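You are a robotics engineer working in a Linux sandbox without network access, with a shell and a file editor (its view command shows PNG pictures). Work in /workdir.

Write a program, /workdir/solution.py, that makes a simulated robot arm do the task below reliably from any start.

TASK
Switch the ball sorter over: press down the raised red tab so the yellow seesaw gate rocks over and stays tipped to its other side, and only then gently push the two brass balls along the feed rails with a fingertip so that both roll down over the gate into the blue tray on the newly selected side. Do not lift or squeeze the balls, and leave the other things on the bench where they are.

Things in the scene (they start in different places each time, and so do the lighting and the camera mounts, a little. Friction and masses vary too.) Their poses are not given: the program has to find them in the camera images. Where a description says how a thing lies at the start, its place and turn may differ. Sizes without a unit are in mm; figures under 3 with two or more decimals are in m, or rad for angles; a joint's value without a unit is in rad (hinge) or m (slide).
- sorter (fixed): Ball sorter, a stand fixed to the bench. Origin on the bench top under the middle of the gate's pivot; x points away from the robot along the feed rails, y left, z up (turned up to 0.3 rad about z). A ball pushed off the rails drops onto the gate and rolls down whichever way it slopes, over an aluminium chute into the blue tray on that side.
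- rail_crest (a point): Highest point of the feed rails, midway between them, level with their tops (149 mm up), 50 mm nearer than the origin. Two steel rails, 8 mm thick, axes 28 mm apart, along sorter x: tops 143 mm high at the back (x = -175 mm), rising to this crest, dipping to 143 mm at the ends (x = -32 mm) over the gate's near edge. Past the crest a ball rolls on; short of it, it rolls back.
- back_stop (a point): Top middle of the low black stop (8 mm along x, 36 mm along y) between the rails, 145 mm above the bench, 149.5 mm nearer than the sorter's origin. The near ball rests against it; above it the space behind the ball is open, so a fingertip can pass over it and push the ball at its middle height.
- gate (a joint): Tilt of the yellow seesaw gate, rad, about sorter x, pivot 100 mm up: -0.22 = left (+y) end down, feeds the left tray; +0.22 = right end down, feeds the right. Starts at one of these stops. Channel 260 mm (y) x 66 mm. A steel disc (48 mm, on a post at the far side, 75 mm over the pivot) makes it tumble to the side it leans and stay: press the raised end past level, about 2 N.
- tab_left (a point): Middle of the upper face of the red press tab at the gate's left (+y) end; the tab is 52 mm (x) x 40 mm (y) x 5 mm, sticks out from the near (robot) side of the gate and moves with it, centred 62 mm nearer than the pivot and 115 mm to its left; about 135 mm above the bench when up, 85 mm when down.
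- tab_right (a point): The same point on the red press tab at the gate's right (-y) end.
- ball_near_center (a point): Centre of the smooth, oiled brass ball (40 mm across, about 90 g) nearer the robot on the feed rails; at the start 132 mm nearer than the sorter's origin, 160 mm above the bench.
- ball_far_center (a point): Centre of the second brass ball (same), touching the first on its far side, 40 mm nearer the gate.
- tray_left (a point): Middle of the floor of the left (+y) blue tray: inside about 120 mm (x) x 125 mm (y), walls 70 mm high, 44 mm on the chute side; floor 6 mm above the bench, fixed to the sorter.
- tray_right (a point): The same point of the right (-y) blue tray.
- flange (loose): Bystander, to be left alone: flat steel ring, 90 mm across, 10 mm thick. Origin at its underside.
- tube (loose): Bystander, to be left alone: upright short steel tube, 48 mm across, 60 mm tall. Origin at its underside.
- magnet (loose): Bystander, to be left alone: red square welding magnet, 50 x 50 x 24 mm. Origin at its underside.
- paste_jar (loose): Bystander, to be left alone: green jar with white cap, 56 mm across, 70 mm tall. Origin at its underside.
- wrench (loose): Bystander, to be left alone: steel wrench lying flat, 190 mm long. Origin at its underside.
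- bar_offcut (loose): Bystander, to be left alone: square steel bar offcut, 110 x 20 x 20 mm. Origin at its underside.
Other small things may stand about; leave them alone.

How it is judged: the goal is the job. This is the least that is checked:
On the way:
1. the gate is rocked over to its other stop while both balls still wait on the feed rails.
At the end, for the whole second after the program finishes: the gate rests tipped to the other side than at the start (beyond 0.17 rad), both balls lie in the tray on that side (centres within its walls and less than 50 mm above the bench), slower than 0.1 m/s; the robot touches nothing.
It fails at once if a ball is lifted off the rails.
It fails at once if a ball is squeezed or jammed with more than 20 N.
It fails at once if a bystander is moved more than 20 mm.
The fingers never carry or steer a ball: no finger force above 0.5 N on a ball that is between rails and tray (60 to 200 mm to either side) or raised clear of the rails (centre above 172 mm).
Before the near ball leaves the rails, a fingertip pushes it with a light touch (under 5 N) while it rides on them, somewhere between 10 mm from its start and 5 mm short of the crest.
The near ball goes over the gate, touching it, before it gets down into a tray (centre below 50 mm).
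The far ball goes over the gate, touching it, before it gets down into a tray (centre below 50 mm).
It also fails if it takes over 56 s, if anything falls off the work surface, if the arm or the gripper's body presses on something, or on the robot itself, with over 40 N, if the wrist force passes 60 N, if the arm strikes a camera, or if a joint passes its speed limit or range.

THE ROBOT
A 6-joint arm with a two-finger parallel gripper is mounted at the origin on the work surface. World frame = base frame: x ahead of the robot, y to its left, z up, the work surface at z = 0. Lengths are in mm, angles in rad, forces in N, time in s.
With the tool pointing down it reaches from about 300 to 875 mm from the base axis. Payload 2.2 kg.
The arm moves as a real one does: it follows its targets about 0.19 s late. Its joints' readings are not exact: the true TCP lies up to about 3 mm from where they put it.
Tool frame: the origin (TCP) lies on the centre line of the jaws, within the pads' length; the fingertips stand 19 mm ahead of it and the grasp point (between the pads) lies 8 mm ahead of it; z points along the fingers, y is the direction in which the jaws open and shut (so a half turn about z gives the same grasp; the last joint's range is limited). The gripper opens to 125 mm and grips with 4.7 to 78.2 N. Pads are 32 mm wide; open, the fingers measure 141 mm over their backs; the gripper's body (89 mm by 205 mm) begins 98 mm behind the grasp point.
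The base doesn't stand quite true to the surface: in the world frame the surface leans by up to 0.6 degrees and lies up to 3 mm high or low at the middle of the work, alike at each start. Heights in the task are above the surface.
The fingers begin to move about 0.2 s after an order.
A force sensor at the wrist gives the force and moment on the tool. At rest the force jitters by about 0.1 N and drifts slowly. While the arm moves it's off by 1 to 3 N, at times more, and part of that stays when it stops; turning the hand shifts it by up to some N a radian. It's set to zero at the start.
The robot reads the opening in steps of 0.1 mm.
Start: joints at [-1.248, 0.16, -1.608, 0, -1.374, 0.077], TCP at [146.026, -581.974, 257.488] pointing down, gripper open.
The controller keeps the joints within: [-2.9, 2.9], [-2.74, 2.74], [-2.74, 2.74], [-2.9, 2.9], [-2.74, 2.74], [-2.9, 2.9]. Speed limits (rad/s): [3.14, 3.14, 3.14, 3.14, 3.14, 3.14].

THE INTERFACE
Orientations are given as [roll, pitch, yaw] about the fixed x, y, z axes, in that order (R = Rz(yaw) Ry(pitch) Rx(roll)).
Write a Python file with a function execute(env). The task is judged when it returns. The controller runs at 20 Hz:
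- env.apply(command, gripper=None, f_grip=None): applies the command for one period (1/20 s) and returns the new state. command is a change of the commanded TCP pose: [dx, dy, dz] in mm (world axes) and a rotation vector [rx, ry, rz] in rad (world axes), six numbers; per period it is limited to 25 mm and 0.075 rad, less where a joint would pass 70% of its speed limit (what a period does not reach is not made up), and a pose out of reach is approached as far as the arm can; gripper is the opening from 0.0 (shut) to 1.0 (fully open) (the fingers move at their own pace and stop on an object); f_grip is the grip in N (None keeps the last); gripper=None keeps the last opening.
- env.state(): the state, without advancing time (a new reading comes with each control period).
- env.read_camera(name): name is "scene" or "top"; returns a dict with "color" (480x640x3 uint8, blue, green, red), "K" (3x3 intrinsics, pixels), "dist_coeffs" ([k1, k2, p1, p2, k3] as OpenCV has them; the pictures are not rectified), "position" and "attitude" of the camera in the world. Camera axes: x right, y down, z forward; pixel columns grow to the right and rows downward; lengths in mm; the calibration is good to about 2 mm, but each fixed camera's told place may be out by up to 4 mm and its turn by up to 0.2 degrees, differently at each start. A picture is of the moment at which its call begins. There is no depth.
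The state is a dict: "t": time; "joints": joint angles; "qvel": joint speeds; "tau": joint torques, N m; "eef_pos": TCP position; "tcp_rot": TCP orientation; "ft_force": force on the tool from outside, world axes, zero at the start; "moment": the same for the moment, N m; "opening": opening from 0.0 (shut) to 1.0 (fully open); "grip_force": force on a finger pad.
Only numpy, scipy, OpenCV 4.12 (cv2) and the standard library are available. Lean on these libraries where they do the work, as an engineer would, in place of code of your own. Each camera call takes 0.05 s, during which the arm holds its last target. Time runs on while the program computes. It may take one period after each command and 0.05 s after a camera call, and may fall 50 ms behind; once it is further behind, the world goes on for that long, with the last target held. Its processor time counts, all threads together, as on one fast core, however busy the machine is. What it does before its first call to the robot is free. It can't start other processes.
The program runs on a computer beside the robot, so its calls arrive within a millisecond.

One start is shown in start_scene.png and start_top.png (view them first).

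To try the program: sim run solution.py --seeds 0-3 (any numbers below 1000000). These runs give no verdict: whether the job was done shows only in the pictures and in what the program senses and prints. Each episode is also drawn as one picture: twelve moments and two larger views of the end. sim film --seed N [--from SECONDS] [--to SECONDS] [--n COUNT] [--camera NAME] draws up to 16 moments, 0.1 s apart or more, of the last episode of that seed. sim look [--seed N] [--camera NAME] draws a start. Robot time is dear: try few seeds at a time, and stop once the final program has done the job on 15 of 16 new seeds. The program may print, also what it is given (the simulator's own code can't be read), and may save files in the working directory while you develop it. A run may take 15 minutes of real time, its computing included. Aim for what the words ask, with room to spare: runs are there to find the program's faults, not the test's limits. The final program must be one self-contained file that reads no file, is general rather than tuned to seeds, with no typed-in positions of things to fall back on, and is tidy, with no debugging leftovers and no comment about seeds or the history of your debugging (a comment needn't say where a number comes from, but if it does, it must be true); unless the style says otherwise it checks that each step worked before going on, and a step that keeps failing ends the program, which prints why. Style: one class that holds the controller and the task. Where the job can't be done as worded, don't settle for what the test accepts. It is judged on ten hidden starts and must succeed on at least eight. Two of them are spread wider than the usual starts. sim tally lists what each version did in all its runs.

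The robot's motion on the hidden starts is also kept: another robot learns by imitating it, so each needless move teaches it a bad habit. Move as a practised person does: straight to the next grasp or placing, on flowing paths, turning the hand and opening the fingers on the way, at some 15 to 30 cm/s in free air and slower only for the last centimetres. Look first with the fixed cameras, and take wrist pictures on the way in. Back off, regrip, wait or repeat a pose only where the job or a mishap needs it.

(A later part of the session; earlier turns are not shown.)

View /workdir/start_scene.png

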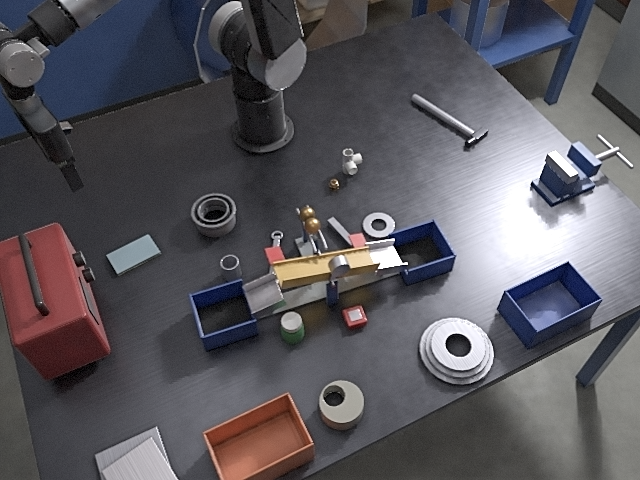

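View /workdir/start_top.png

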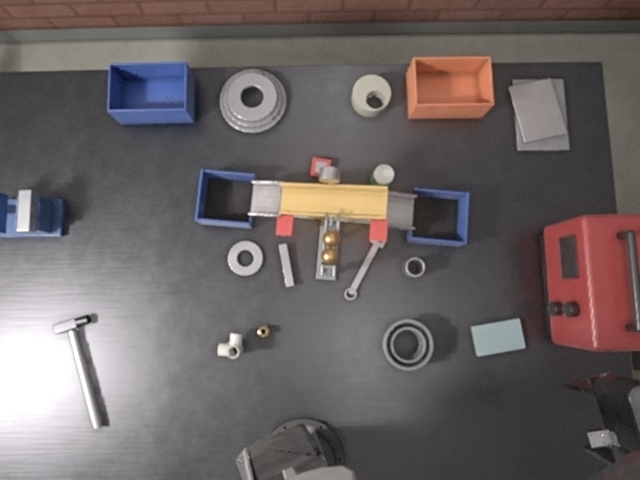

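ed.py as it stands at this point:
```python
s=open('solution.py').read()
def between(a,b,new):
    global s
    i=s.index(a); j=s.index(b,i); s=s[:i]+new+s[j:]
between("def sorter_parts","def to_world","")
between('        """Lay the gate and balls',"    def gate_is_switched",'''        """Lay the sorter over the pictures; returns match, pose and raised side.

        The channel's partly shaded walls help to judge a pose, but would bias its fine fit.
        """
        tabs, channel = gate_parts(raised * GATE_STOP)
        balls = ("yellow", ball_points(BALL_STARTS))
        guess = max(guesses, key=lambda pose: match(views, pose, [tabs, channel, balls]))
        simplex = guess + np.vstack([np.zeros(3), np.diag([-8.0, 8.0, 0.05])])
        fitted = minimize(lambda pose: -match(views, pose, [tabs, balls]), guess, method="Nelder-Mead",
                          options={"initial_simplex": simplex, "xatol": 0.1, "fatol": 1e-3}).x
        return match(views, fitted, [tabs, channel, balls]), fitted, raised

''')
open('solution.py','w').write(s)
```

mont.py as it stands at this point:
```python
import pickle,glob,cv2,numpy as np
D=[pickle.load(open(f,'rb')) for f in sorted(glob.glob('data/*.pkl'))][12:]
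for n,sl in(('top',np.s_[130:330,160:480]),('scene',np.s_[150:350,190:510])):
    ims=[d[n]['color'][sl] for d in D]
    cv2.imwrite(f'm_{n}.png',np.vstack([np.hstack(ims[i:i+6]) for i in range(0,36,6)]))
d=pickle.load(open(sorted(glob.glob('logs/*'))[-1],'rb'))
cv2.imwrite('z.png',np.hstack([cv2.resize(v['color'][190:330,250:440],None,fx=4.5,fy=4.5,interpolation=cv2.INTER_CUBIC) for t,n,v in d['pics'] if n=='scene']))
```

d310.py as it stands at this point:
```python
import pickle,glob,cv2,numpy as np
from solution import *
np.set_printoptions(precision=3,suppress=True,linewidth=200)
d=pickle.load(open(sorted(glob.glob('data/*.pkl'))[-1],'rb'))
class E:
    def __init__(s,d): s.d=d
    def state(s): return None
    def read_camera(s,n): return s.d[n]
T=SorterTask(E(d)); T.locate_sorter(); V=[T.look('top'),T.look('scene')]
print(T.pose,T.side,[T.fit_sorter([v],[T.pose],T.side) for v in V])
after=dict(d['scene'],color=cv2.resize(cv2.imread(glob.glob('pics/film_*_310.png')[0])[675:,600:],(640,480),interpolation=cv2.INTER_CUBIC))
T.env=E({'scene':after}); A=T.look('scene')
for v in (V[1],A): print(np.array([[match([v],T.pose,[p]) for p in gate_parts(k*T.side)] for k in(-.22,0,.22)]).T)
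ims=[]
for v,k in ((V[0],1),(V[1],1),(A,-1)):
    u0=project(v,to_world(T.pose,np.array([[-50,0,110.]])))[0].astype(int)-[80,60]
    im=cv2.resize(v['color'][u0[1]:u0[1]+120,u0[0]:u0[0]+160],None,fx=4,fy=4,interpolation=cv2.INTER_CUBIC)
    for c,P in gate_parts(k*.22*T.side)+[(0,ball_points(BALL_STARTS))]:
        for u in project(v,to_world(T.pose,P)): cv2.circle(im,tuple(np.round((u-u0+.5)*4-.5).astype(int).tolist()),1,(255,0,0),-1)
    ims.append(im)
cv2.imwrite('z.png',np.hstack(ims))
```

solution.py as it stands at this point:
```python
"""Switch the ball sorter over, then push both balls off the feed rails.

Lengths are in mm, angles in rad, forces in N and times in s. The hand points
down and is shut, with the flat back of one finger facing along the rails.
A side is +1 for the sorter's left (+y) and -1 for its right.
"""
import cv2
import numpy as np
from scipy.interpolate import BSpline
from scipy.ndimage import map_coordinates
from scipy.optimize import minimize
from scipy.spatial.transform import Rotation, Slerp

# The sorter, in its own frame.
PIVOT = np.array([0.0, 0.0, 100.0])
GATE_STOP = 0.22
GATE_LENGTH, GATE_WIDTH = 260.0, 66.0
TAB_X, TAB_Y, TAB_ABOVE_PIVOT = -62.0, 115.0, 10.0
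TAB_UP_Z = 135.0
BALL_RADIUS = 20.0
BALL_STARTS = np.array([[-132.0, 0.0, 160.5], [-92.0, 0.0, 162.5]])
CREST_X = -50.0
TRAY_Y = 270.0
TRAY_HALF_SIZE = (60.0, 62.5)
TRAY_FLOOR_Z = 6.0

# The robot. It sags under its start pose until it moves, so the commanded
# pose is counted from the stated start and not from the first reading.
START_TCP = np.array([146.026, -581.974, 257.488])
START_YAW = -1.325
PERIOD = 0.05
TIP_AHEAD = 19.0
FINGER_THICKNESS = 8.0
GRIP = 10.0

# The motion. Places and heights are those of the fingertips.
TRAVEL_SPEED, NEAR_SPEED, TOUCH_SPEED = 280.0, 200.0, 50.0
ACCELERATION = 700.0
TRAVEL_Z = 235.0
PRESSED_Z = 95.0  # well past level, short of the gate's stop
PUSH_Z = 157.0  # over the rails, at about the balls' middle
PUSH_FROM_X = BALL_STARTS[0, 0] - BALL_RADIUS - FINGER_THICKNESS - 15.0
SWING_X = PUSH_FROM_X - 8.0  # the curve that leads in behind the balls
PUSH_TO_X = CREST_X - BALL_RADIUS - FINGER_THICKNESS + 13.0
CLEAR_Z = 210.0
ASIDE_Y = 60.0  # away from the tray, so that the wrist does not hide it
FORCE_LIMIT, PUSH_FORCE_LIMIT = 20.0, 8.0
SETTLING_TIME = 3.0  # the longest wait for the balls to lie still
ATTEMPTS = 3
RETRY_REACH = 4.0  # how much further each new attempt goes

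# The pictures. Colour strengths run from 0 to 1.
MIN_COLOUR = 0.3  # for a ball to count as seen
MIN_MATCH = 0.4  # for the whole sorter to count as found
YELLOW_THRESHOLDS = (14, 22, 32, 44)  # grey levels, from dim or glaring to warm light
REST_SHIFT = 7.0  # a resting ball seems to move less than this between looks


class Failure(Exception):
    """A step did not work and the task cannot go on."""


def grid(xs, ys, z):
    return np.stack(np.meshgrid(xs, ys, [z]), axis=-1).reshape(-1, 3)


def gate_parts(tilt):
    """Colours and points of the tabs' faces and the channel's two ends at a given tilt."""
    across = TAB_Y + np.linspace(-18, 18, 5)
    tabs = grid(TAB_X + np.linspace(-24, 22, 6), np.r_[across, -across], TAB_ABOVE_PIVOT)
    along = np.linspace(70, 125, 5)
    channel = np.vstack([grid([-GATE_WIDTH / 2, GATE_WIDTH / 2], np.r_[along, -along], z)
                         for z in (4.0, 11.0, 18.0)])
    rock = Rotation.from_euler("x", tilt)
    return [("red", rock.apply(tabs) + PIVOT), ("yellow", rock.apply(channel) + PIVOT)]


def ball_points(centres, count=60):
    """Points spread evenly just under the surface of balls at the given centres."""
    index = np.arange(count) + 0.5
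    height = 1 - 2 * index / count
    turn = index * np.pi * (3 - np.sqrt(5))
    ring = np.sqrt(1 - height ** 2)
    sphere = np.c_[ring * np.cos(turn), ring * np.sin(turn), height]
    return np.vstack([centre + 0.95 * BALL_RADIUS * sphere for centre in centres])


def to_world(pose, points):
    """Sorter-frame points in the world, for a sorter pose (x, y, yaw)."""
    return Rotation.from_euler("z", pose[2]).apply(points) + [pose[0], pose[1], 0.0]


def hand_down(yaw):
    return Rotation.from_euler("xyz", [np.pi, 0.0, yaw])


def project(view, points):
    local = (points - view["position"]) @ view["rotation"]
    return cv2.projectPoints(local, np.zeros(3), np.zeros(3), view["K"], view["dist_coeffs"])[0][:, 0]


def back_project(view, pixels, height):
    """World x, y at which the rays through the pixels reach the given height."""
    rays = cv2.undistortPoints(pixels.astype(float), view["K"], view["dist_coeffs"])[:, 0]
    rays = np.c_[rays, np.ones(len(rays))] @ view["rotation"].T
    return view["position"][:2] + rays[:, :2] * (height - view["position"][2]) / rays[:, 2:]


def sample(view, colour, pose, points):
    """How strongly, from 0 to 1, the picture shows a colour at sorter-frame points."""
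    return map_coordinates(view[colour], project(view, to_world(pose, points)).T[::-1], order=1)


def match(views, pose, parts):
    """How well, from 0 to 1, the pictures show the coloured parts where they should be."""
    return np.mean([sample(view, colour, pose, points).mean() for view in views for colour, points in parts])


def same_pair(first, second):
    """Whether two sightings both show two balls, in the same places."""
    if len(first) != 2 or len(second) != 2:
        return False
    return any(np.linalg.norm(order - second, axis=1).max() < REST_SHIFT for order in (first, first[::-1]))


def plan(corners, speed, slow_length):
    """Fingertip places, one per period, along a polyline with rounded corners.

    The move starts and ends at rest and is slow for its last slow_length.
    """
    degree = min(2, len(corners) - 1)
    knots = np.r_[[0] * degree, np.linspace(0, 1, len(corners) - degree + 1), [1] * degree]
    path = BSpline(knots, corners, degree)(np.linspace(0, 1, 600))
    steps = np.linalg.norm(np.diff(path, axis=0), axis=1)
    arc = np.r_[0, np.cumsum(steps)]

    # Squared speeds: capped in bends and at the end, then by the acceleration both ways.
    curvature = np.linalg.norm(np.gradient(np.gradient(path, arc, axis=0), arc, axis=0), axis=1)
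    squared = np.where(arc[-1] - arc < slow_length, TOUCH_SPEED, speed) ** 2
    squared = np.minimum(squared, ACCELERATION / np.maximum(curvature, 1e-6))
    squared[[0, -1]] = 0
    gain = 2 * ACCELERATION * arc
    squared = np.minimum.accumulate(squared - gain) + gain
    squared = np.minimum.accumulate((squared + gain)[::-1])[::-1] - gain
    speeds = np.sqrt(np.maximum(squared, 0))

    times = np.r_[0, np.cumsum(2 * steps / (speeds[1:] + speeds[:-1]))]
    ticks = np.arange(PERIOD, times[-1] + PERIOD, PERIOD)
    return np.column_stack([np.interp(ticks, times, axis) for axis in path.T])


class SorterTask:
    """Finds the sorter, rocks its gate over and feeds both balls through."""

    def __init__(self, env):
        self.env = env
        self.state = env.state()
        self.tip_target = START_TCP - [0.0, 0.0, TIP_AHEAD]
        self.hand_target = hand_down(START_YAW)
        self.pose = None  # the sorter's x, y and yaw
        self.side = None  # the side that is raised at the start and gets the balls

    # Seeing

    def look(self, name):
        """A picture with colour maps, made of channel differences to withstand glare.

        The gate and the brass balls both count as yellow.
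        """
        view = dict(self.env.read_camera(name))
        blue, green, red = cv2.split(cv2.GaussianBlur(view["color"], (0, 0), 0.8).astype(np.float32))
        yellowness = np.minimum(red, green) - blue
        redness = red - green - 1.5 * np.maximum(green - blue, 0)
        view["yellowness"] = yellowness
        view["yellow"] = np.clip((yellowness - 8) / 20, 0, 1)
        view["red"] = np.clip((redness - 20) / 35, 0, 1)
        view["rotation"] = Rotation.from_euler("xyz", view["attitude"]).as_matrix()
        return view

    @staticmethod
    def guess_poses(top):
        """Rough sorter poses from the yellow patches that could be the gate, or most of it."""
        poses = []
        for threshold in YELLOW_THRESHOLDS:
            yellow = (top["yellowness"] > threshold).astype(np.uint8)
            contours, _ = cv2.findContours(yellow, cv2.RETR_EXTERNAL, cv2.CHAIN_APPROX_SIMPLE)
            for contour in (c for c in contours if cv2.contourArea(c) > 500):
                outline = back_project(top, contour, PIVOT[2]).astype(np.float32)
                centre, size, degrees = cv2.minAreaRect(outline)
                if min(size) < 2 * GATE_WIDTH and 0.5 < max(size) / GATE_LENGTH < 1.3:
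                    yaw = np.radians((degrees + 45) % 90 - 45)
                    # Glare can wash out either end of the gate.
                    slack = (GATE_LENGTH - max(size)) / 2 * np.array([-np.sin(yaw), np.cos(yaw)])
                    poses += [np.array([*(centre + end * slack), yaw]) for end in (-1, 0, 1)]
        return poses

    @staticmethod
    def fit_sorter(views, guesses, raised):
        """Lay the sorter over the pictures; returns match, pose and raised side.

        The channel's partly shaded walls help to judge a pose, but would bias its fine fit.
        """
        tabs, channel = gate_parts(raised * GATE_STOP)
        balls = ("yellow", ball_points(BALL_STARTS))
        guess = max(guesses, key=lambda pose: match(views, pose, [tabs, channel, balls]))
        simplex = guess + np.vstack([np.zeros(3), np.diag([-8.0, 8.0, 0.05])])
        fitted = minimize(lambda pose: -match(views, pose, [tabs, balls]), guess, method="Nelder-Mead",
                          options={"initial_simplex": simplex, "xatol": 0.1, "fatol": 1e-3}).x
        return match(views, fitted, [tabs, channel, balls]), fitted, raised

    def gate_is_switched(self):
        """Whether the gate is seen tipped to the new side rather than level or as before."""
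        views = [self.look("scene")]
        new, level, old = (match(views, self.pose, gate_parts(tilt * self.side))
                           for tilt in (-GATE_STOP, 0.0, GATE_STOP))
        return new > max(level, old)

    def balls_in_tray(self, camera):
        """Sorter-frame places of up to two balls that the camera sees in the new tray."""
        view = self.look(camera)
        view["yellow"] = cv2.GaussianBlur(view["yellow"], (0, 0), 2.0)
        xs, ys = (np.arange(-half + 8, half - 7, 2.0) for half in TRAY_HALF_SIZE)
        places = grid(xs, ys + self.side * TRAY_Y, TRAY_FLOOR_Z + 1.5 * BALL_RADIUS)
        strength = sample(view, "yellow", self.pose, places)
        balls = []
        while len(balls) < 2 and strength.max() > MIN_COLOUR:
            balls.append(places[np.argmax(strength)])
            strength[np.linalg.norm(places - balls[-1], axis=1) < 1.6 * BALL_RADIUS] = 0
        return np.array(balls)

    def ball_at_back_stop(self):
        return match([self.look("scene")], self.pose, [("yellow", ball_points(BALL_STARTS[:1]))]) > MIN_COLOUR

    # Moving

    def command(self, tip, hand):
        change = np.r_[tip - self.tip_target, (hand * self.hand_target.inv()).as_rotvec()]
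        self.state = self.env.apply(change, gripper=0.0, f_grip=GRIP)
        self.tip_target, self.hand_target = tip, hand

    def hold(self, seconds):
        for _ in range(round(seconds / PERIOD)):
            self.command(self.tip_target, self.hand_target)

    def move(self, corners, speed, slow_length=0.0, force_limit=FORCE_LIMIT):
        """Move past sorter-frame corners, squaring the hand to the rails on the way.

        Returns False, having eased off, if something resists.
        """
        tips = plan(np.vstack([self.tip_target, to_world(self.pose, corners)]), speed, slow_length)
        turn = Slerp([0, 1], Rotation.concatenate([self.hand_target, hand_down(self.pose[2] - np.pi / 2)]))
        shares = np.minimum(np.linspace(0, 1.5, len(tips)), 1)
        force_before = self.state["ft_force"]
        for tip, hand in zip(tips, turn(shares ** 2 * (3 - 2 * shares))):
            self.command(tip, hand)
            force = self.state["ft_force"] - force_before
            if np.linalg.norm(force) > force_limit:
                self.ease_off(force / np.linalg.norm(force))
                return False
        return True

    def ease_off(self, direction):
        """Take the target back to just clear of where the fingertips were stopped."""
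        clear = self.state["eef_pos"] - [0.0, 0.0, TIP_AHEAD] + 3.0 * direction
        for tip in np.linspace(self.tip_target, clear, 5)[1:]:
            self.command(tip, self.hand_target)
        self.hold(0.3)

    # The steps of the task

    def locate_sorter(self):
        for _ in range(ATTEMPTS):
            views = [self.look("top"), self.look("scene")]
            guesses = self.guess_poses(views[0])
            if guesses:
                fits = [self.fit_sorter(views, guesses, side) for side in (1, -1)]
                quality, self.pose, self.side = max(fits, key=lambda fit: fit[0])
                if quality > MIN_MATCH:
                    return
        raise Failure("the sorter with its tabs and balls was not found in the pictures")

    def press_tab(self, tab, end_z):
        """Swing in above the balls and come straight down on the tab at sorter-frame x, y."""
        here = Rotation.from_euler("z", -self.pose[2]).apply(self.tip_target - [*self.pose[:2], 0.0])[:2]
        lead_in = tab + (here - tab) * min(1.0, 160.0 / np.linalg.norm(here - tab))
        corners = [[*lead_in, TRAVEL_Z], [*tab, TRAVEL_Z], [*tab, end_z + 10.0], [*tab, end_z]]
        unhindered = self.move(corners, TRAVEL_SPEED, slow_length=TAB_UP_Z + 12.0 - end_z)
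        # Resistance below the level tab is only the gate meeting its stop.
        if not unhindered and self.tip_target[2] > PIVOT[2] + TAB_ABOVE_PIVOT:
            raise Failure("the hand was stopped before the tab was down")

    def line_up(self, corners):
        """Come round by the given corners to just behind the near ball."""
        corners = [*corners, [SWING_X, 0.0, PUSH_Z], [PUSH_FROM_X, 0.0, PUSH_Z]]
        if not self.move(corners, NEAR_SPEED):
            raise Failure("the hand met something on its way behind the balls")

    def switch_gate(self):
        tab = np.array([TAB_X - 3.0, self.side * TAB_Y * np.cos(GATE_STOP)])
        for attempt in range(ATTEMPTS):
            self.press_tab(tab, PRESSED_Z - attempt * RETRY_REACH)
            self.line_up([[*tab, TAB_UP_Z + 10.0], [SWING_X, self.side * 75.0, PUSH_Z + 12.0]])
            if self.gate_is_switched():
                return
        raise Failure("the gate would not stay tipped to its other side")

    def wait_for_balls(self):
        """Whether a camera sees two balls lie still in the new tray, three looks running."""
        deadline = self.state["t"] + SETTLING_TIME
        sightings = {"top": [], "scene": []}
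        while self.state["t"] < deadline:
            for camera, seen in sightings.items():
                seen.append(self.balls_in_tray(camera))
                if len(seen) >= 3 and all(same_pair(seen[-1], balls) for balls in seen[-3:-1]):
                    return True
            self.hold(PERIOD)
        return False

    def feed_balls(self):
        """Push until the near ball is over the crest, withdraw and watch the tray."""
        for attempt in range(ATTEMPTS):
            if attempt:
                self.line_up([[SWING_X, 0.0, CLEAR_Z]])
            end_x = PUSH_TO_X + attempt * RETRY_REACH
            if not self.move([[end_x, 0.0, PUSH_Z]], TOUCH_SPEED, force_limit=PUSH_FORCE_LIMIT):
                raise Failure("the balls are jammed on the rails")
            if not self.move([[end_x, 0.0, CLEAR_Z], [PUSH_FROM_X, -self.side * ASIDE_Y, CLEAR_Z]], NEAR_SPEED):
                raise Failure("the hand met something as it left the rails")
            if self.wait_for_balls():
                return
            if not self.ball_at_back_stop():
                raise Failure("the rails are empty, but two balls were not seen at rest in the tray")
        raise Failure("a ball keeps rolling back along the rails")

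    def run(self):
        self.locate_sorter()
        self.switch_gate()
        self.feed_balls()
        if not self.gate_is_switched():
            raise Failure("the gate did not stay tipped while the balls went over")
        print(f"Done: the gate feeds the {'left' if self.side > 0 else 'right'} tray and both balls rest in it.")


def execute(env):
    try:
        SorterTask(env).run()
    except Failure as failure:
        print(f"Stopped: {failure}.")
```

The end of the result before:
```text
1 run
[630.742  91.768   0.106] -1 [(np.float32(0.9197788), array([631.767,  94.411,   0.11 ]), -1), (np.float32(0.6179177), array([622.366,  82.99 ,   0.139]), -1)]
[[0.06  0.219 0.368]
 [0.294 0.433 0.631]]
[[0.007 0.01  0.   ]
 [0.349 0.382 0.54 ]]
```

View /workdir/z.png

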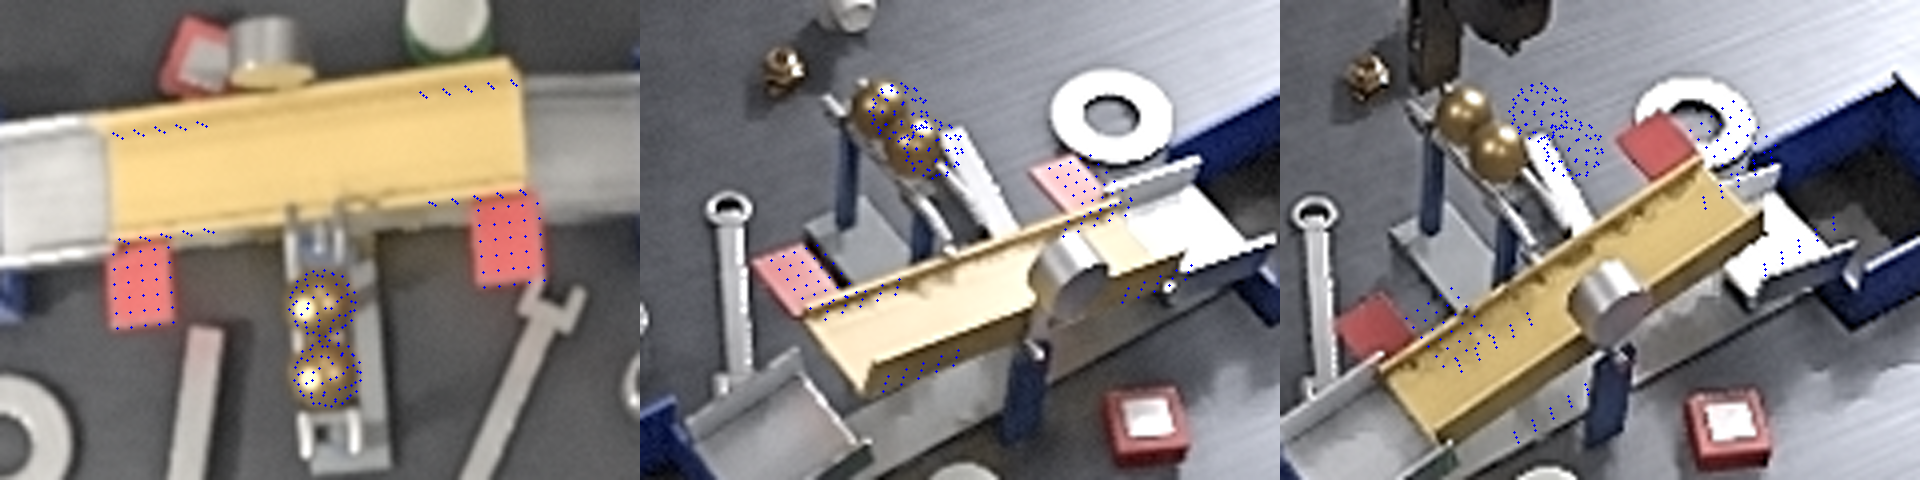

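```bash
cd /workdir; cat > ed.py <<'E'
s=open('solution.py').read()
def between(a,b,new):
    global s
    i=s.index(a); j=s.index(b,i); s=s[:i]+new+s[j:]
between('        """Whether the gate is seen tipped',"    def balls_in_tray",'''        """Whether the gate, which can rest only at its stops, is seen at the new one."""
        views = [self.look("scene")]
        new, old = (match(views, self.pose, gate_parts(tilt * self.side)) for tilt in (-GATE_STOP, GATE_STOP))
        return new > old

''')
open('solution.py','w').write(s)
E
python3 ed.py; cat > m2.py <<'E'
import pickle,glob,cv2,numpy as np
from solution import *
np.set_printoptions(precision=2,suppress=True,linewidth=200)
D=[pickle.load(open(f,'rb')) for f in sorted(glob.glob('data/*.pkl'))]
class E:
    def __init__(s,d): s.d=d
    def state(s): return None
    def read_camera(s,n): return s.d[n]
R=[];S=[];dif=[]
def worst(v,pose,tilt,r):
    m=np.array([[match([v],pose+[r*np.cos(a),r*np.sin(a),dy],gate_parts(k*tilt)) for k in(1,0,-1)] for a in np.arange(8)*np.pi/4 for dy in(-.03,.03)])
    return (m[:,0]-m[:,1]).min(),(m[:,0]-m[:,2]).min()
for d in D:
    T=SorterTask(E(d)); T.locate_sorter(); V=[T.look('top'),T.look('scene')]
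    g=T.guess_poses(V[0]); S.append(T.fit_sorter(V,g,T.side)[0]-T.fit_sorter(V,g,-T.side)[0])
    own=T.fit_sorter(V[1:],[T.pose],T.side)[1]; dif.append(np.linalg.norm((own-T.pose)[:2]))
    R.append([*worst(V[1],own,.22*T.side,14),*worst(V[1],own,.22*T.side,20)])
R=np.array(R); print('min margin (level,old)@14,(level,old)@20',R.min(0),'share<0',(R<0).mean(0))
print('side margin',np.sort(S)[:5],S[-1],'camera disagreement',np.sort(dif)[-6:],np.median(dif))
d=pickle.load(open('logs/1799215844744047513.pkl','rb')); T.env=E({'scene':d['pics'][-1][2]}); print('glare',worst(T.look('scene'),d['pose'],-.22,8))
# failed start: film frame re-centred on the balls
d=D[-1]; T=SorterTask(E(d)); T.locate_sorter()
im=cv2.resize(cv2.imread(glob.glob('pics/film_*_310.png')[0])[675:,600:],(640,480),interpolation=cv2.INTER_CUBIC)
g=lambda x:cv2.cvtColor(x,6)[230:400,180:520].astype('f4'); (dx,dy),_=cv2.phaseCorrelate(g(im),g(d['scene']['color']))
T.env=E({'scene':dict(d['scene'],color=cv2.warpAffine(im,np.float32([[1,0,dx],[0,1,dy]]),(640,480)))}); v=T.look('scene')
print(dx,dy,'new,level,old',[round(float(match([v],T.pose,gate_parts(k*T.side))),2) for k in(-.22,0,.22)],T.gate_is_switched())
E
python3 m2.py
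```

```text
min margin (level,old)@14,(level,old)@20 [-0.08  0.06 -0.13 -0.05] share<0 [0.73 0.   1.   0.24]
side margin [0.13 0.14 0.14 0.14 0.15] 0.15918475 camera disagreement [ 7.66  7.92  8.02 11.04 11.19 12.13] 3.8466555760880463
glare (np.float32(0.0040310025), np.float32(0.10887647))
14.30708257236276 -0.5354824530023308 new,level,old [0.61, 0.52, 0.31] True
```

```bash
cd /workdir; cat solution.py wrap.txt > dev.py; sim run dev.py --seeds 310; cat > m3.py <<'E'
import pickle,glob,cv2,numpy as np
from solution import *
np.set_printoptions(precision=2,suppress=True,linewidth=200)
class E:
    def __init__(s,d): s.d=d
    def state(s): return None
    def read_camera(s,n): return s.d[n]
d=pickle.load(open(sorted(glob.glob('logs/*'))[-1],'rb')); ims=[]
sc=[(t,v) for t,n,v in d['pics'] if n=='scene']
for (t,v),k in zip((sc[0],sc[1],sc[-1]),(1,-1,-1)):
    v=SorterTask(E({'scene':v})).look('scene')
    print(t,np.array([[match([v],d['pose'],[p]) for p in gate_parts(q*d['side'])] for q in(-.22,0,.22)]).T.ravel())
    u0=project(v,to_world(d['pose'],np.array([[-50,0,110.]])))[0].astype(int)-[80,60]
    im=cv2.resize(v['color'][u0[1]:u0[1]+120,u0[0]:u0[0]+160],None,fx=4,fy=4,interpolation=cv2.INTER_CUBIC)
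    for c,P in gate_parts(k*.22*d['side']):
        for u in project(v,to_world(d['pose'],P)): cv2.circle(im,tuple(np.round((u-u0+.5)*4-.5).astype(int).tolist()),1,(255,0,0),-1)
    ims.append(im)
cv2.imwrite('z.png',np.hstack(ims))
E
python3 m3.py
```

View /workdir/z.png

```text
seed 310: ran (11.11 s, 0.06 s of it while the program computed)
  peaks (forces smoothed over 0.04 s; joint_speed as a share of its limit): {'wrist_N': 1.89, 'joint_speed': 0.21}
  printed:
    Done: the gate feeds the right tray and both balls rest in it.
    logs/1799216535454296867.pkl [6.31058906e+02 9.18456873e+01 1.06512541e-01] -1
seed 310 drawn, picture: /workdir/pics/film_79_310.png
1 run
0.05 [0.06 0.22 0.37 0.29 0.44 0.62]
5.8583 [0.53 0.44 0.1  0.59 0.69 0.52]
9.7583 [0.55 0.46 0.11 0.58 0.69 0.52]
```

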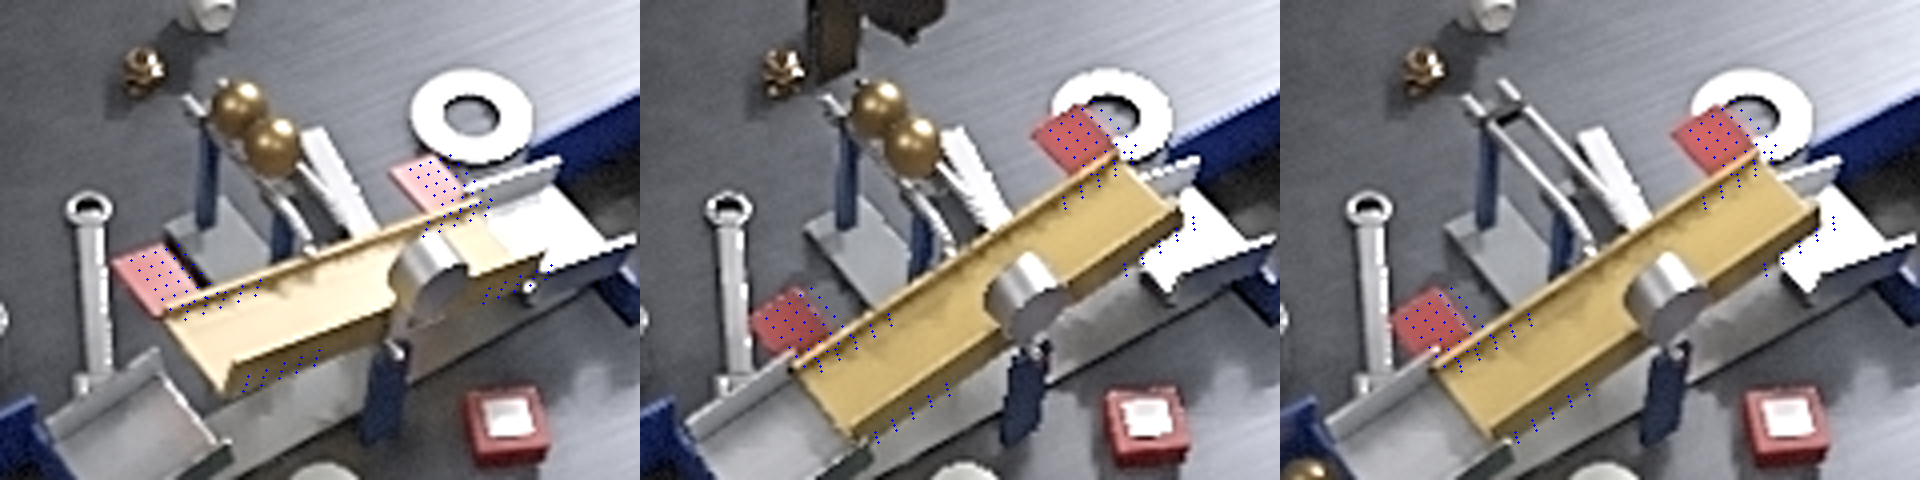

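```bash
cd /workdir; sed -n 1,100p solution.py; sed -n 135,215p solution.py; awk 'length>120' solution.py; python3 -m pyflakes solution.py 2>&1 | head -3
```

```text
"""Switch the ball sorter over, then push both balls off the feed rails.

Lengths are in mm, angles in rad, forces in N and times in s. The hand points
down and is shut, with the flat back of one finger facing along the rails.
A side is +1 for the sorter's left (+y) and -1 for its right.
"""
import cv2
import numpy as np
from scipy.interpolate import BSpline
from scipy.ndimage import map_coordinates
from scipy.optimize import minimize
from scipy.spatial.transform import Rotation, Slerp

# The sorter, in its own frame.
PIVOT = np.array([0.0, 0.0, 100.0])
GATE_STOP = 0.22
GATE_LENGTH, GATE_WIDTH = 260.0, 66.0
TAB_X, TAB_Y, TAB_ABOVE_PIVOT = -62.0, 115.0, 10.0
TAB_UP_Z = 135.0
BALL_RADIUS = 20.0
BALL_STARTS = np.array([[-132.0, 0.0, 160.5], [-92.0, 0.0, 162.5]])
CREST_X = -50.0
TRAY_Y = 270.0
TRAY_HALF_SIZE = (60.0, 62.5)
TRAY_FLOOR_Z = 6.0

# The robot. It sags under its start pose until it moves, so the commanded
# pose is counted from the stated start and not from the first reading.
START_TCP = np.array([146.026, -581.974, 257.488])
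START_YAW = -1.325
PERIOD = 0.05
TIP_AHEAD = 19.0
FINGER_THICKNESS = 8.0
GRIP = 10.0

# The motion. Places and heights are those of the fingertips.
TRAVEL_SPEED, NEAR_SPEED, TOUCH_SPEED = 280.0, 200.0, 50.0
ACCELERATION = 700.0
TRAVEL_Z = 235.0
PRESSED_Z = 95.0  # well past level, short of the gate's stop
PUSH_Z = 157.0  # over the rails, at about the balls' middle
PUSH_FROM_X = BALL_STARTS[0, 0] - BALL_RADIUS - FINGER_THICKNESS - 15.0
SWING_X = PUSH_FROM_X - 8.0  # the curve that leads in behind the balls
PUSH_TO_X = CREST_X - BALL_RADIUS - FINGER_THICKNESS + 13.0
CLEAR_Z = 210.0
ASIDE_Y = 60.0  # away from the tray, so that the wrist does not hide it
FORCE_LIMIT, PUSH_FORCE_LIMIT = 20.0, 8.0
SETTLING_TIME = 3.0  # the longest wait for the balls to lie still
ATTEMPTS = 3
RETRY_REACH = 4.0  # how much further each new attempt goes

# The pictures. Colour strengths run from 0 to 1.
MIN_COLOUR = 0.3  # for a ball to count as seen
MIN_MATCH = 0.4  # for the whole sorter to count as found
YELLOW_THRESHOLDS = (14, 22, 32, 44)  # grey levels, from dim or glaring to warm light
REST_SHIFT = 7.0  # a resting ball seems to move less than this between looks


class Failure(Exception):
    """A step did not work and the task cannot go on."""


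def grid(xs, ys, z):
    return np.stack(np.meshgrid(xs, ys, [z]), axis=-1).reshape(-1, 3)


def gate_parts(tilt):
    """Colours and points of the tabs' faces and the channel's two ends at a given tilt."""
    across = TAB_Y + np.linspace(-18, 18, 5)
    tabs = grid(TAB_X + np.linspace(-24, 22, 6), np.r_[across, -across], TAB_ABOVE_PIVOT)
    along = np.linspace(70, 125, 5)
    channel = np.vstack([grid([-GATE_WIDTH / 2, GATE_WIDTH / 2], np.r_[along, -along], z)
                         for z in (4.0, 11.0, 18.0)])
    rock = Rotation.from_euler("x", tilt)
    return [("red", rock.apply(tabs) + PIVOT), ("yellow", rock.apply(channel) + PIVOT)]


def ball_points(centres, count=60):
    """Points spread evenly just under the surface of balls at the given centres."""
    index = np.arange(count) + 0.5
    height = 1 - 2 * index / count
    turn = index * np.pi * (3 - np.sqrt(5))
    ring = np.sqrt(1 - height ** 2)
    sphere = np.c_[ring * np.cos(turn), ring * np.sin(turn), height]
    return np.vstack([centre + 0.95 * BALL_RADIUS * sphere for centre in centres])


def to_world(pose, points):
    """Sorter-frame points in the world, for a sorter pose (x, y, yaw)."""
    return Rotation.from_euler("z", pose[2]).apply(points) + [pose[0], pose[1], 0.0]


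def hand_down(yaw):
    return Rotation.from_euler("xyz", [np.pi, 0.0, yaw])


def project(view, points):
    local = (points - view["position"]) @ view["rotation"]
    return cv2.projectPoints(local, np.zeros(3), np.zeros(3), view["K"], view["dist_coeffs"])[0][:, 0]

    arc = np.r_[0, np.cumsum(steps)]

    # Squared speeds: capped in bends and at the end, then by the acceleration both ways.
    curvature = np.linalg.norm(np.gradient(np.gradient(path, arc, axis=0), arc, axis=0), axis=1)
    squared = np.where(arc[-1] - arc < slow_length, TOUCH_SPEED, speed) ** 2
    squared = np.minimum(squared, ACCELERATION / np.maximum(curvature, 1e-6))
    squared[[0, -1]] = 0
    gain = 2 * ACCELERATION * arc
    squared = np.minimum.accumulate(squared - gain) + gain
    squared = np.minimum.accumulate((squared + gain)[::-1])[::-1] - gain
    speeds = np.sqrt(np.maximum(squared, 0))

    times = np.r_[0, np.cumsum(2 * steps / (speeds[1:] + speeds[:-1]))]
    ticks = np.arange(PERIOD, times[-1] + PERIOD, PERIOD)
    return np.column_stack([np.interp(ticks, times, axis) for axis in path.T])


class SorterTask:
    """Finds the sorter, rocks its gate over and feeds both balls through."""

    def __init__(self, env):
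        self.env = env
        self.state = env.state()
        self.tip_target = START_TCP - [0.0, 0.0, TIP_AHEAD]
        self.hand_target = hand_down(START_YAW)
        self.pose = None  # the sorter's x, y and yaw
        self.side = None  # the side that is raised at the start and gets the balls

    # Seeing

    def look(self, name):
        """A picture with colour maps, made of channel differences to withstand glare.

        The gate and the brass balls both count as yellow.
        """
        view = dict(self.env.read_camera(name))
        blue, green, red = cv2.split(cv2.GaussianBlur(view["color"], (0, 0), 0.8).astype(np.float32))
        yellowness = np.minimum(red, green) - blue
        redness = red - green - 1.5 * np.maximum(green - blue, 0)
        view["yellowness"] = yellowness
        view["yellow"] = np.clip((yellowness - 8) / 20, 0, 1)
        view["red"] = np.clip((redness - 20) / 35, 0, 1)
        view["rotation"] = Rotation.from_euler("xyz", view["attitude"]).as_matrix()
        return view

    @staticmethod
    def guess_poses(top):
        """Rough sorter poses from the yellow patches that could be the gate, or most of it."""
        poses = []
        for threshold in YELLOW_THRESHOLDS:
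            yellow = (top["yellowness"] > threshold).astype(np.uint8)
            contours, _ = cv2.findContours(yellow, cv2.RETR_EXTERNAL, cv2.CHAIN_APPROX_SIMPLE)
            for contour in (c for c in contours if cv2.contourArea(c) > 500):
                outline = back_project(top, contour, PIVOT[2]).astype(np.float32)
                centre, size, degrees = cv2.minAreaRect(outline)
                if min(size) < 2 * GATE_WIDTH and 0.5 < max(size) / GATE_LENGTH < 1.3:
                    yaw = np.radians((degrees + 45) % 90 - 45)
                    # Glare can wash out either end of the gate.
                    slack = (GATE_LENGTH - max(size)) / 2 * np.array([-np.sin(yaw), np.cos(yaw)])
                    poses += [np.array([*(centre + end * slack), yaw]) for end in (-1, 0, 1)]
        return poses

    @staticmethod
    def fit_sorter(views, guesses, raised):
        """Lay the sorter over the pictures; returns match, pose and raised side.

        The channel's partly shaded walls help to judge a pose, but would bias its fine fit.
        """
        tabs, channel = gate_parts(raised * GATE_STOP)
        balls = ("yellow", ball_points(BALL_STARTS))
        guess = max(guesses, key=lambda pose: match(views, pose, [tabs, channel, balls]))
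        simplex = guess + np.vstack([np.zeros(3), np.diag([-8.0, 8.0, 0.05])])
        fitted = minimize(lambda pose: -match(views, pose, [tabs, balls]), guess, method="Nelder-Mead",
                          options={"initial_simplex": simplex, "xatol": 0.1, "fatol": 1e-3}).x
        return match(views, fitted, [tabs, channel, balls]), fitted, raised

    def gate_is_switched(self):
        """Whether the gate, which can rest only at its stops, is seen at the new one."""
        views = [self.look("scene")]
        new, old = (match(views, self.pose, gate_parts(tilt * self.side)) for tilt in (-GATE_STOP, GATE_STOP))
        return new > old
```

```bash
cd /workdir; sed -i 's/It sags under its start pose/It sags below its start pose/' solution.py; for r in 400-403 404-407 408-411 412-415; do sim run solution.py --seeds $r | grep -v -e drawn -e printed: | tee last.txt; grep -q Stopped last.txt && break; done
python3 - <<'E'
import glob,cv2,numpy as np
ims=[]
for s in range(400,416):
    f=glob.glob(f'pics/film_*_{s}.png')
    if not f: break
    im=cv2.imread(f[0])[675:]
    t=np.hstack([im[100:290,90:490],im[140:330,720:1100]]); cv2.putText(t,str(s),(4,16),0,.6,(0,255,255),2); ims.append(t)
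cv2.imwrite('z.png',cv2.resize(np.vstack([np.hstack(ims[i:i+2]) for i in range(0,len(ims),2)]),None,fx=1.25,fy=1.25,interpolation=cv2.INTER_CUBIC))
E
sim tally solution.py | tail -2
```

View /workdir/z.png

```text
seed 400: ran (10.61 s, 0.11 s of it while the program computed)
  peaks (forces smoothed over 0.04 s; joint_speed as a share of its limit): {'wrist_N': 2.08, 'joint_speed': 0.24}
    Done: the gate feeds the right tray and both balls rest in it.
seed 401: ran (11.21 s, 0.11 s of it while the program computed)
  peaks (forces smoothed over 0.04 s; joint_speed as a share of its limit): {'wrist_N': 2.22, 'joint_speed': 0.22}
    Done: the gate feeds the left tray and both balls rest in it.
seed 402: ran (12.12 s, 0.12 s of it while the program computed)
  peaks (forces smoothed over 0.04 s; joint_speed as a share of its limit): {'wrist_N': 2.39, 'joint_speed': 0.3}
    Done: the gate feeds the left tray and both balls rest in it.
seed 403: ran (11.99 s, 0.14 s of it while the program computed)
  peaks (forces smoothed over 0.04 s; joint_speed as a share of its limit): {'wrist_N': 2.27, 'joint_speed': 0.25}
    Done: the gate feeds the left tray and both balls rest in it.
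4 run
seed 404: ran (10.73 s, 0.08 s of it while the program computed)
  peaks (forces smoothed over 0.04 s; joint_speed as a share of its limit): {'wrist_N': 2.05, 'joint_speed': 0.22}
    Done: the gate feeds the right tray and both balls rest in it.
seed 405: ran (11.3 s, 0.1 s of it while the program computed)
  peaks (forces smoothed over 0.04 s; joint_speed as a share of its limit): {'wrist_N': 2.05, 'joint_speed': 0.2}
    Done: the gate feeds the left tray and both balls rest in it.
seed 406: ran (11.29 s, 0.09 s of it while the program computed)
  peaks (forces smoothed over 0.04 s; joint_speed as a share of its limit): {'wrist_N': 2.11, 'joint_speed': 0.24}
    Done: the gate feeds the left tray and both balls rest in it.
seed 407: ran (10.57 s, 0.07 s of it while the program computed)
  peaks (forces smoothed over 0.04 s; joint_speed as a share of its limit): {'wrist_N': 1.92, 'joint_speed': 0.23}
    Done: the gate feeds the right tray and both balls rest in it.
4 run
seed 408: ran (10.34 s, 0.14 s of it while the program computed)
  peaks (forces smoothed over 0.04 s; joint_speed as a share of its limit): {'wrist_N': 2.01, 'joint_speed': 0.28}
    Done: the gate feeds the right tray and both balls rest in it.
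seed 409: ran (10.88 s, 0.13 s of it while the program computed)
  peaks (forces smoothed over 0.04 s; joint_speed as a share of its limit): {'wrist_N': 1.84, 'joint_speed': 0.19}
    Done: the gate feeds the right tray and both balls rest in it.
seed 410: ran (10.95 s)
  peaks (forces smoothed over 0.04 s; joint_speed as a share of its limit): {'wrist_N': 2.13, 'joint_speed': 0.25}
    Done: the gate feeds the right tray and both balls rest in it.
seed 411: ran (11.72 s, 0.17 s of it while the program computed)
  peaks (forces smoothed over 0.04 s; joint_speed as a share of its limit): {'wrist_N': 2.33, 'joint_speed': 0.23}
    Done: the gate feeds the left tray and both balls rest in it.
4 run
seed 412: ran (11.55 s, 0.2 s of it while the program computed)
  peaks (forces smoothed over 0.04 s; joint_speed as a share of its limit): {'wrist_N': 2.34, 'joint_speed': 0.28}
    Done: the gate feeds the left tray and both balls rest in it.
seed 413: ran (11.56 s, 0.31 s of it while the program computed)
  peaks (forces smoothed over 0.04 s; joint_speed as a share of its limit): {'wrist_N': 2.49, 'joint_speed': 0.28}
    Done: the gate feeds the left tray and both balls rest in it.
seed 414: ran (10.71 s, 0.16 s of it while the program computed)
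  peaks (forces smoothed over 0.04 s; joint_speed as a share of its limit): {'wrist_N': 1.93, 'joint_speed': 0.22}
    Done: the gate feeds the right tray and both balls rest in it.
seed 415: ran (11.81 s, 0.36 s of it while the program computed)
  peaks (forces smoothed over 0.04 s; joint_speed as a share of its limit): {'wrist_N': 2.27, 'joint_speed': 0.26}
    Done: the gate feeds the left tray and both balls rest in it.
4 run
version 9, dev.py: 1 runs, on seeds 310; peak wrist force 2 N, highest fall 67 mm
version 10, solution.py as it stands: 16 runs, on seeds 400-415; peak wrist force 2 N, highest fall 82 mm
```

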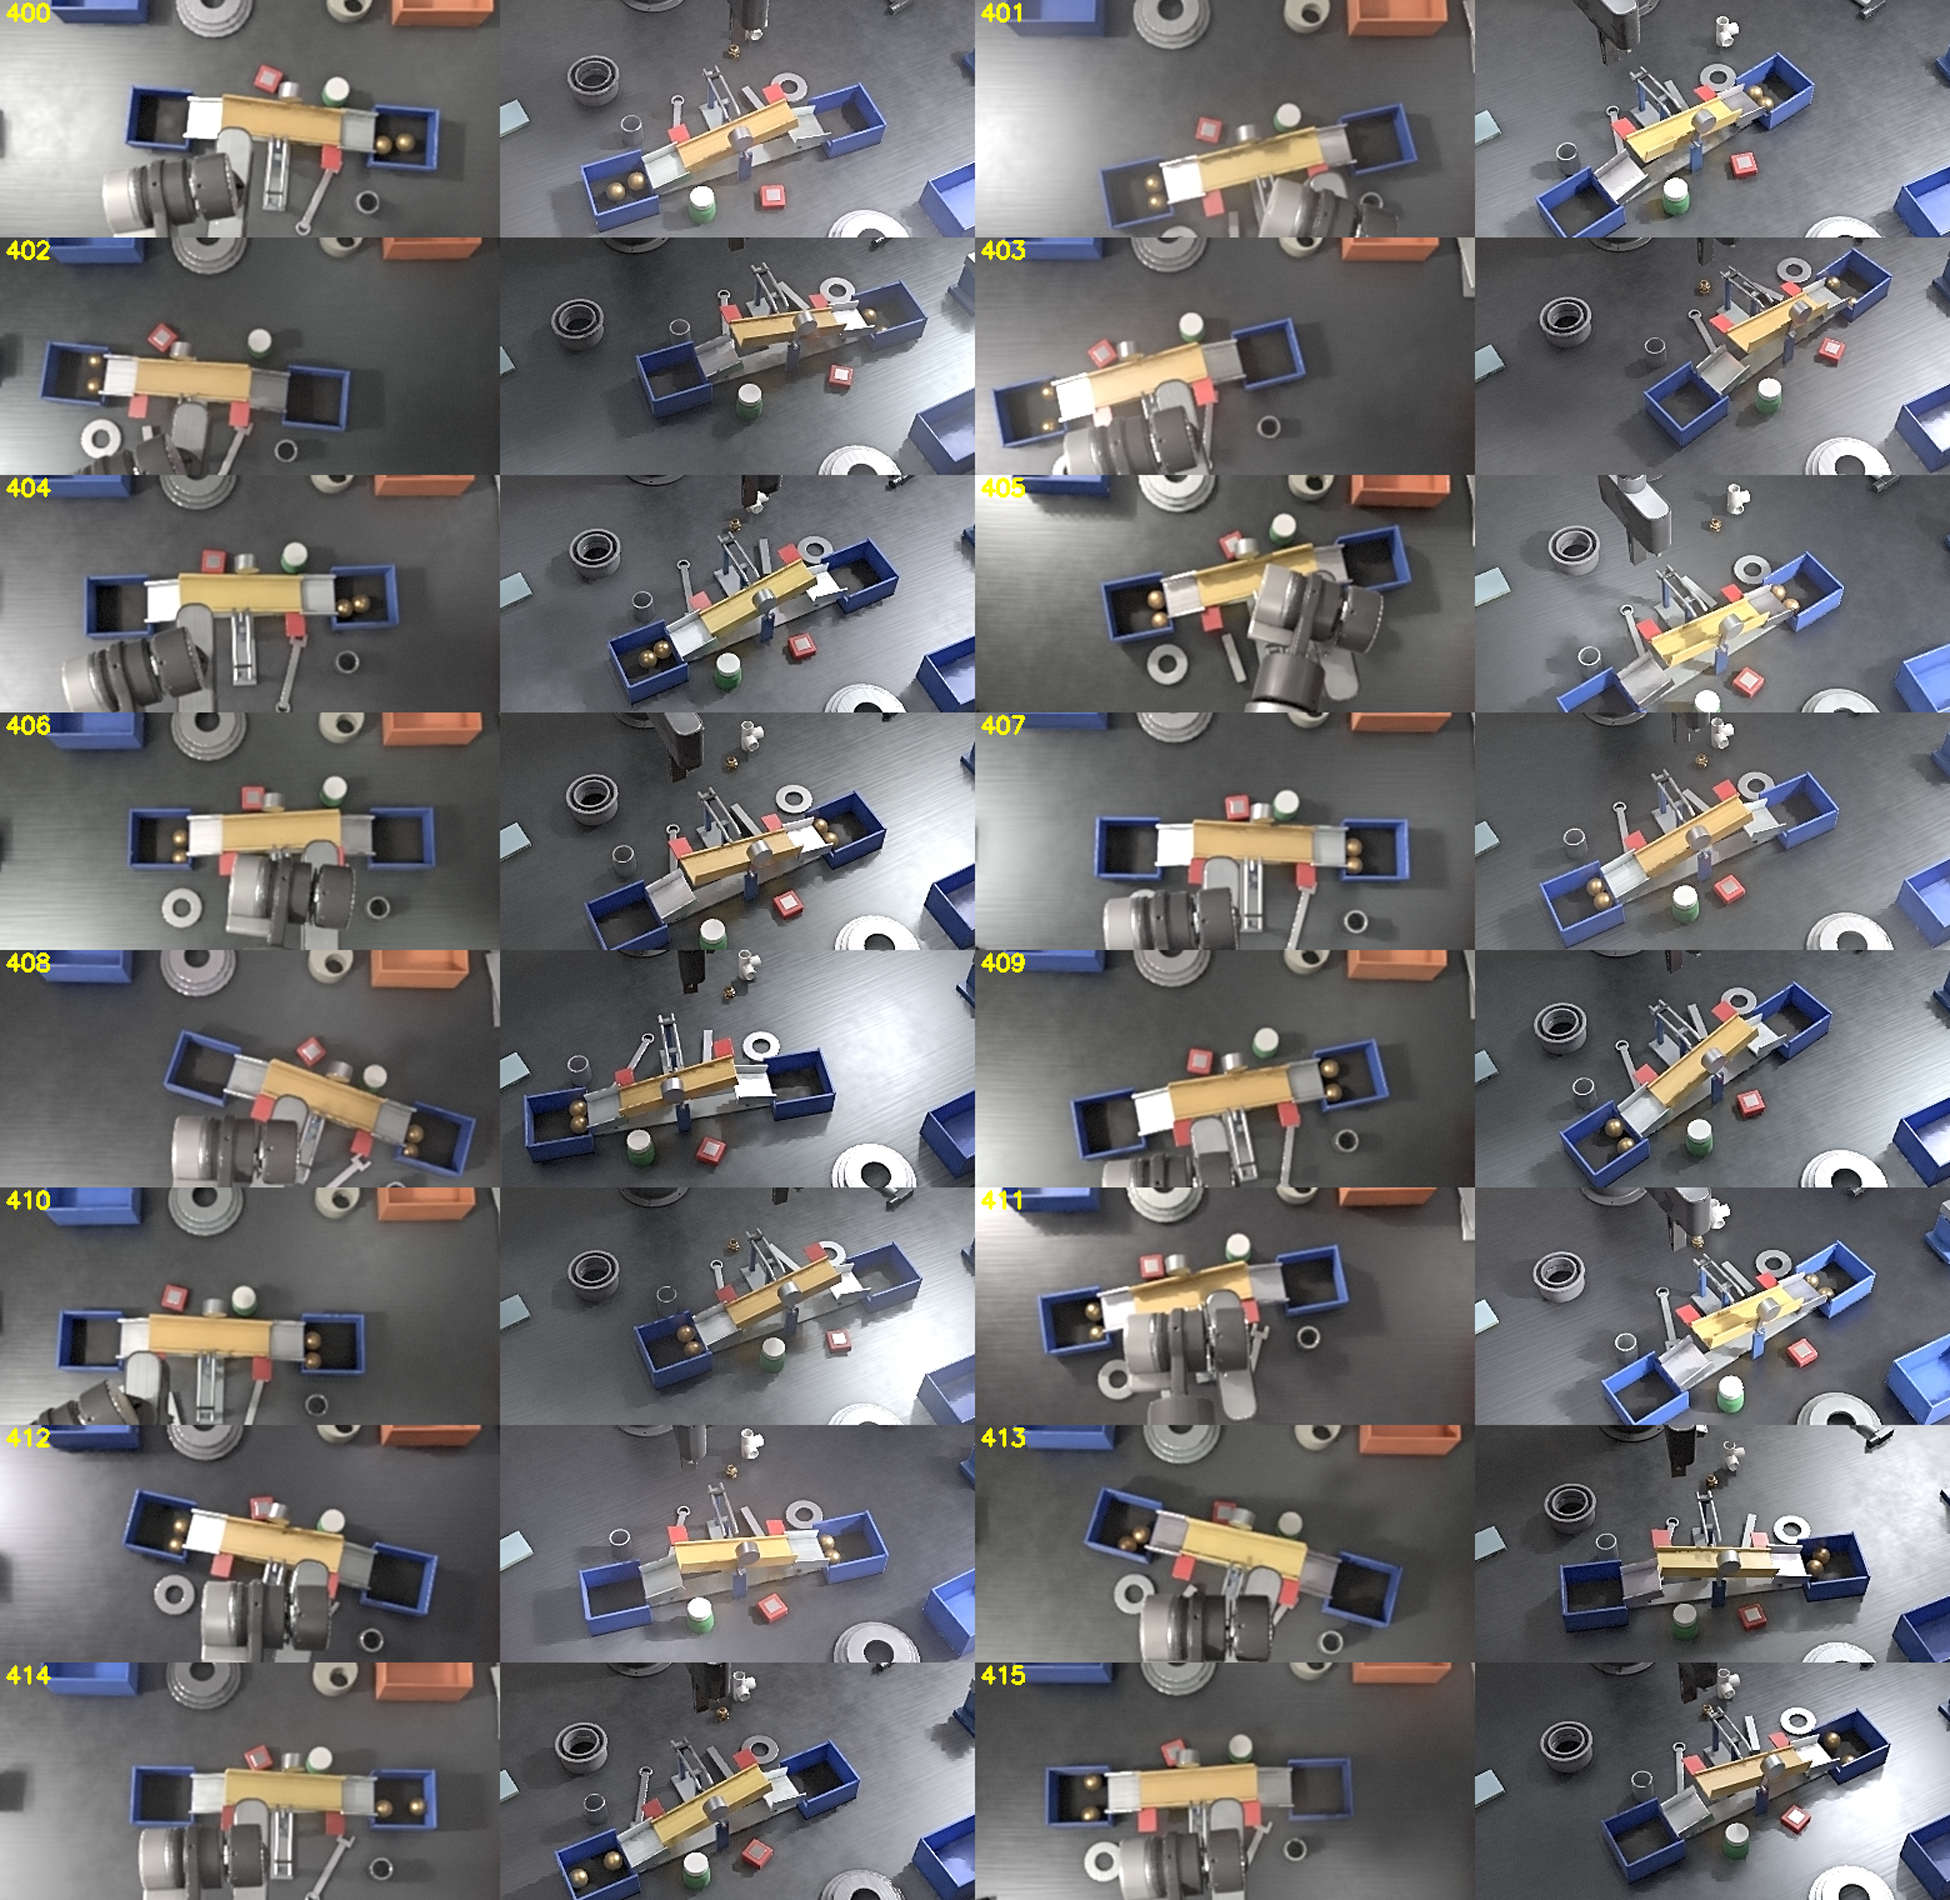

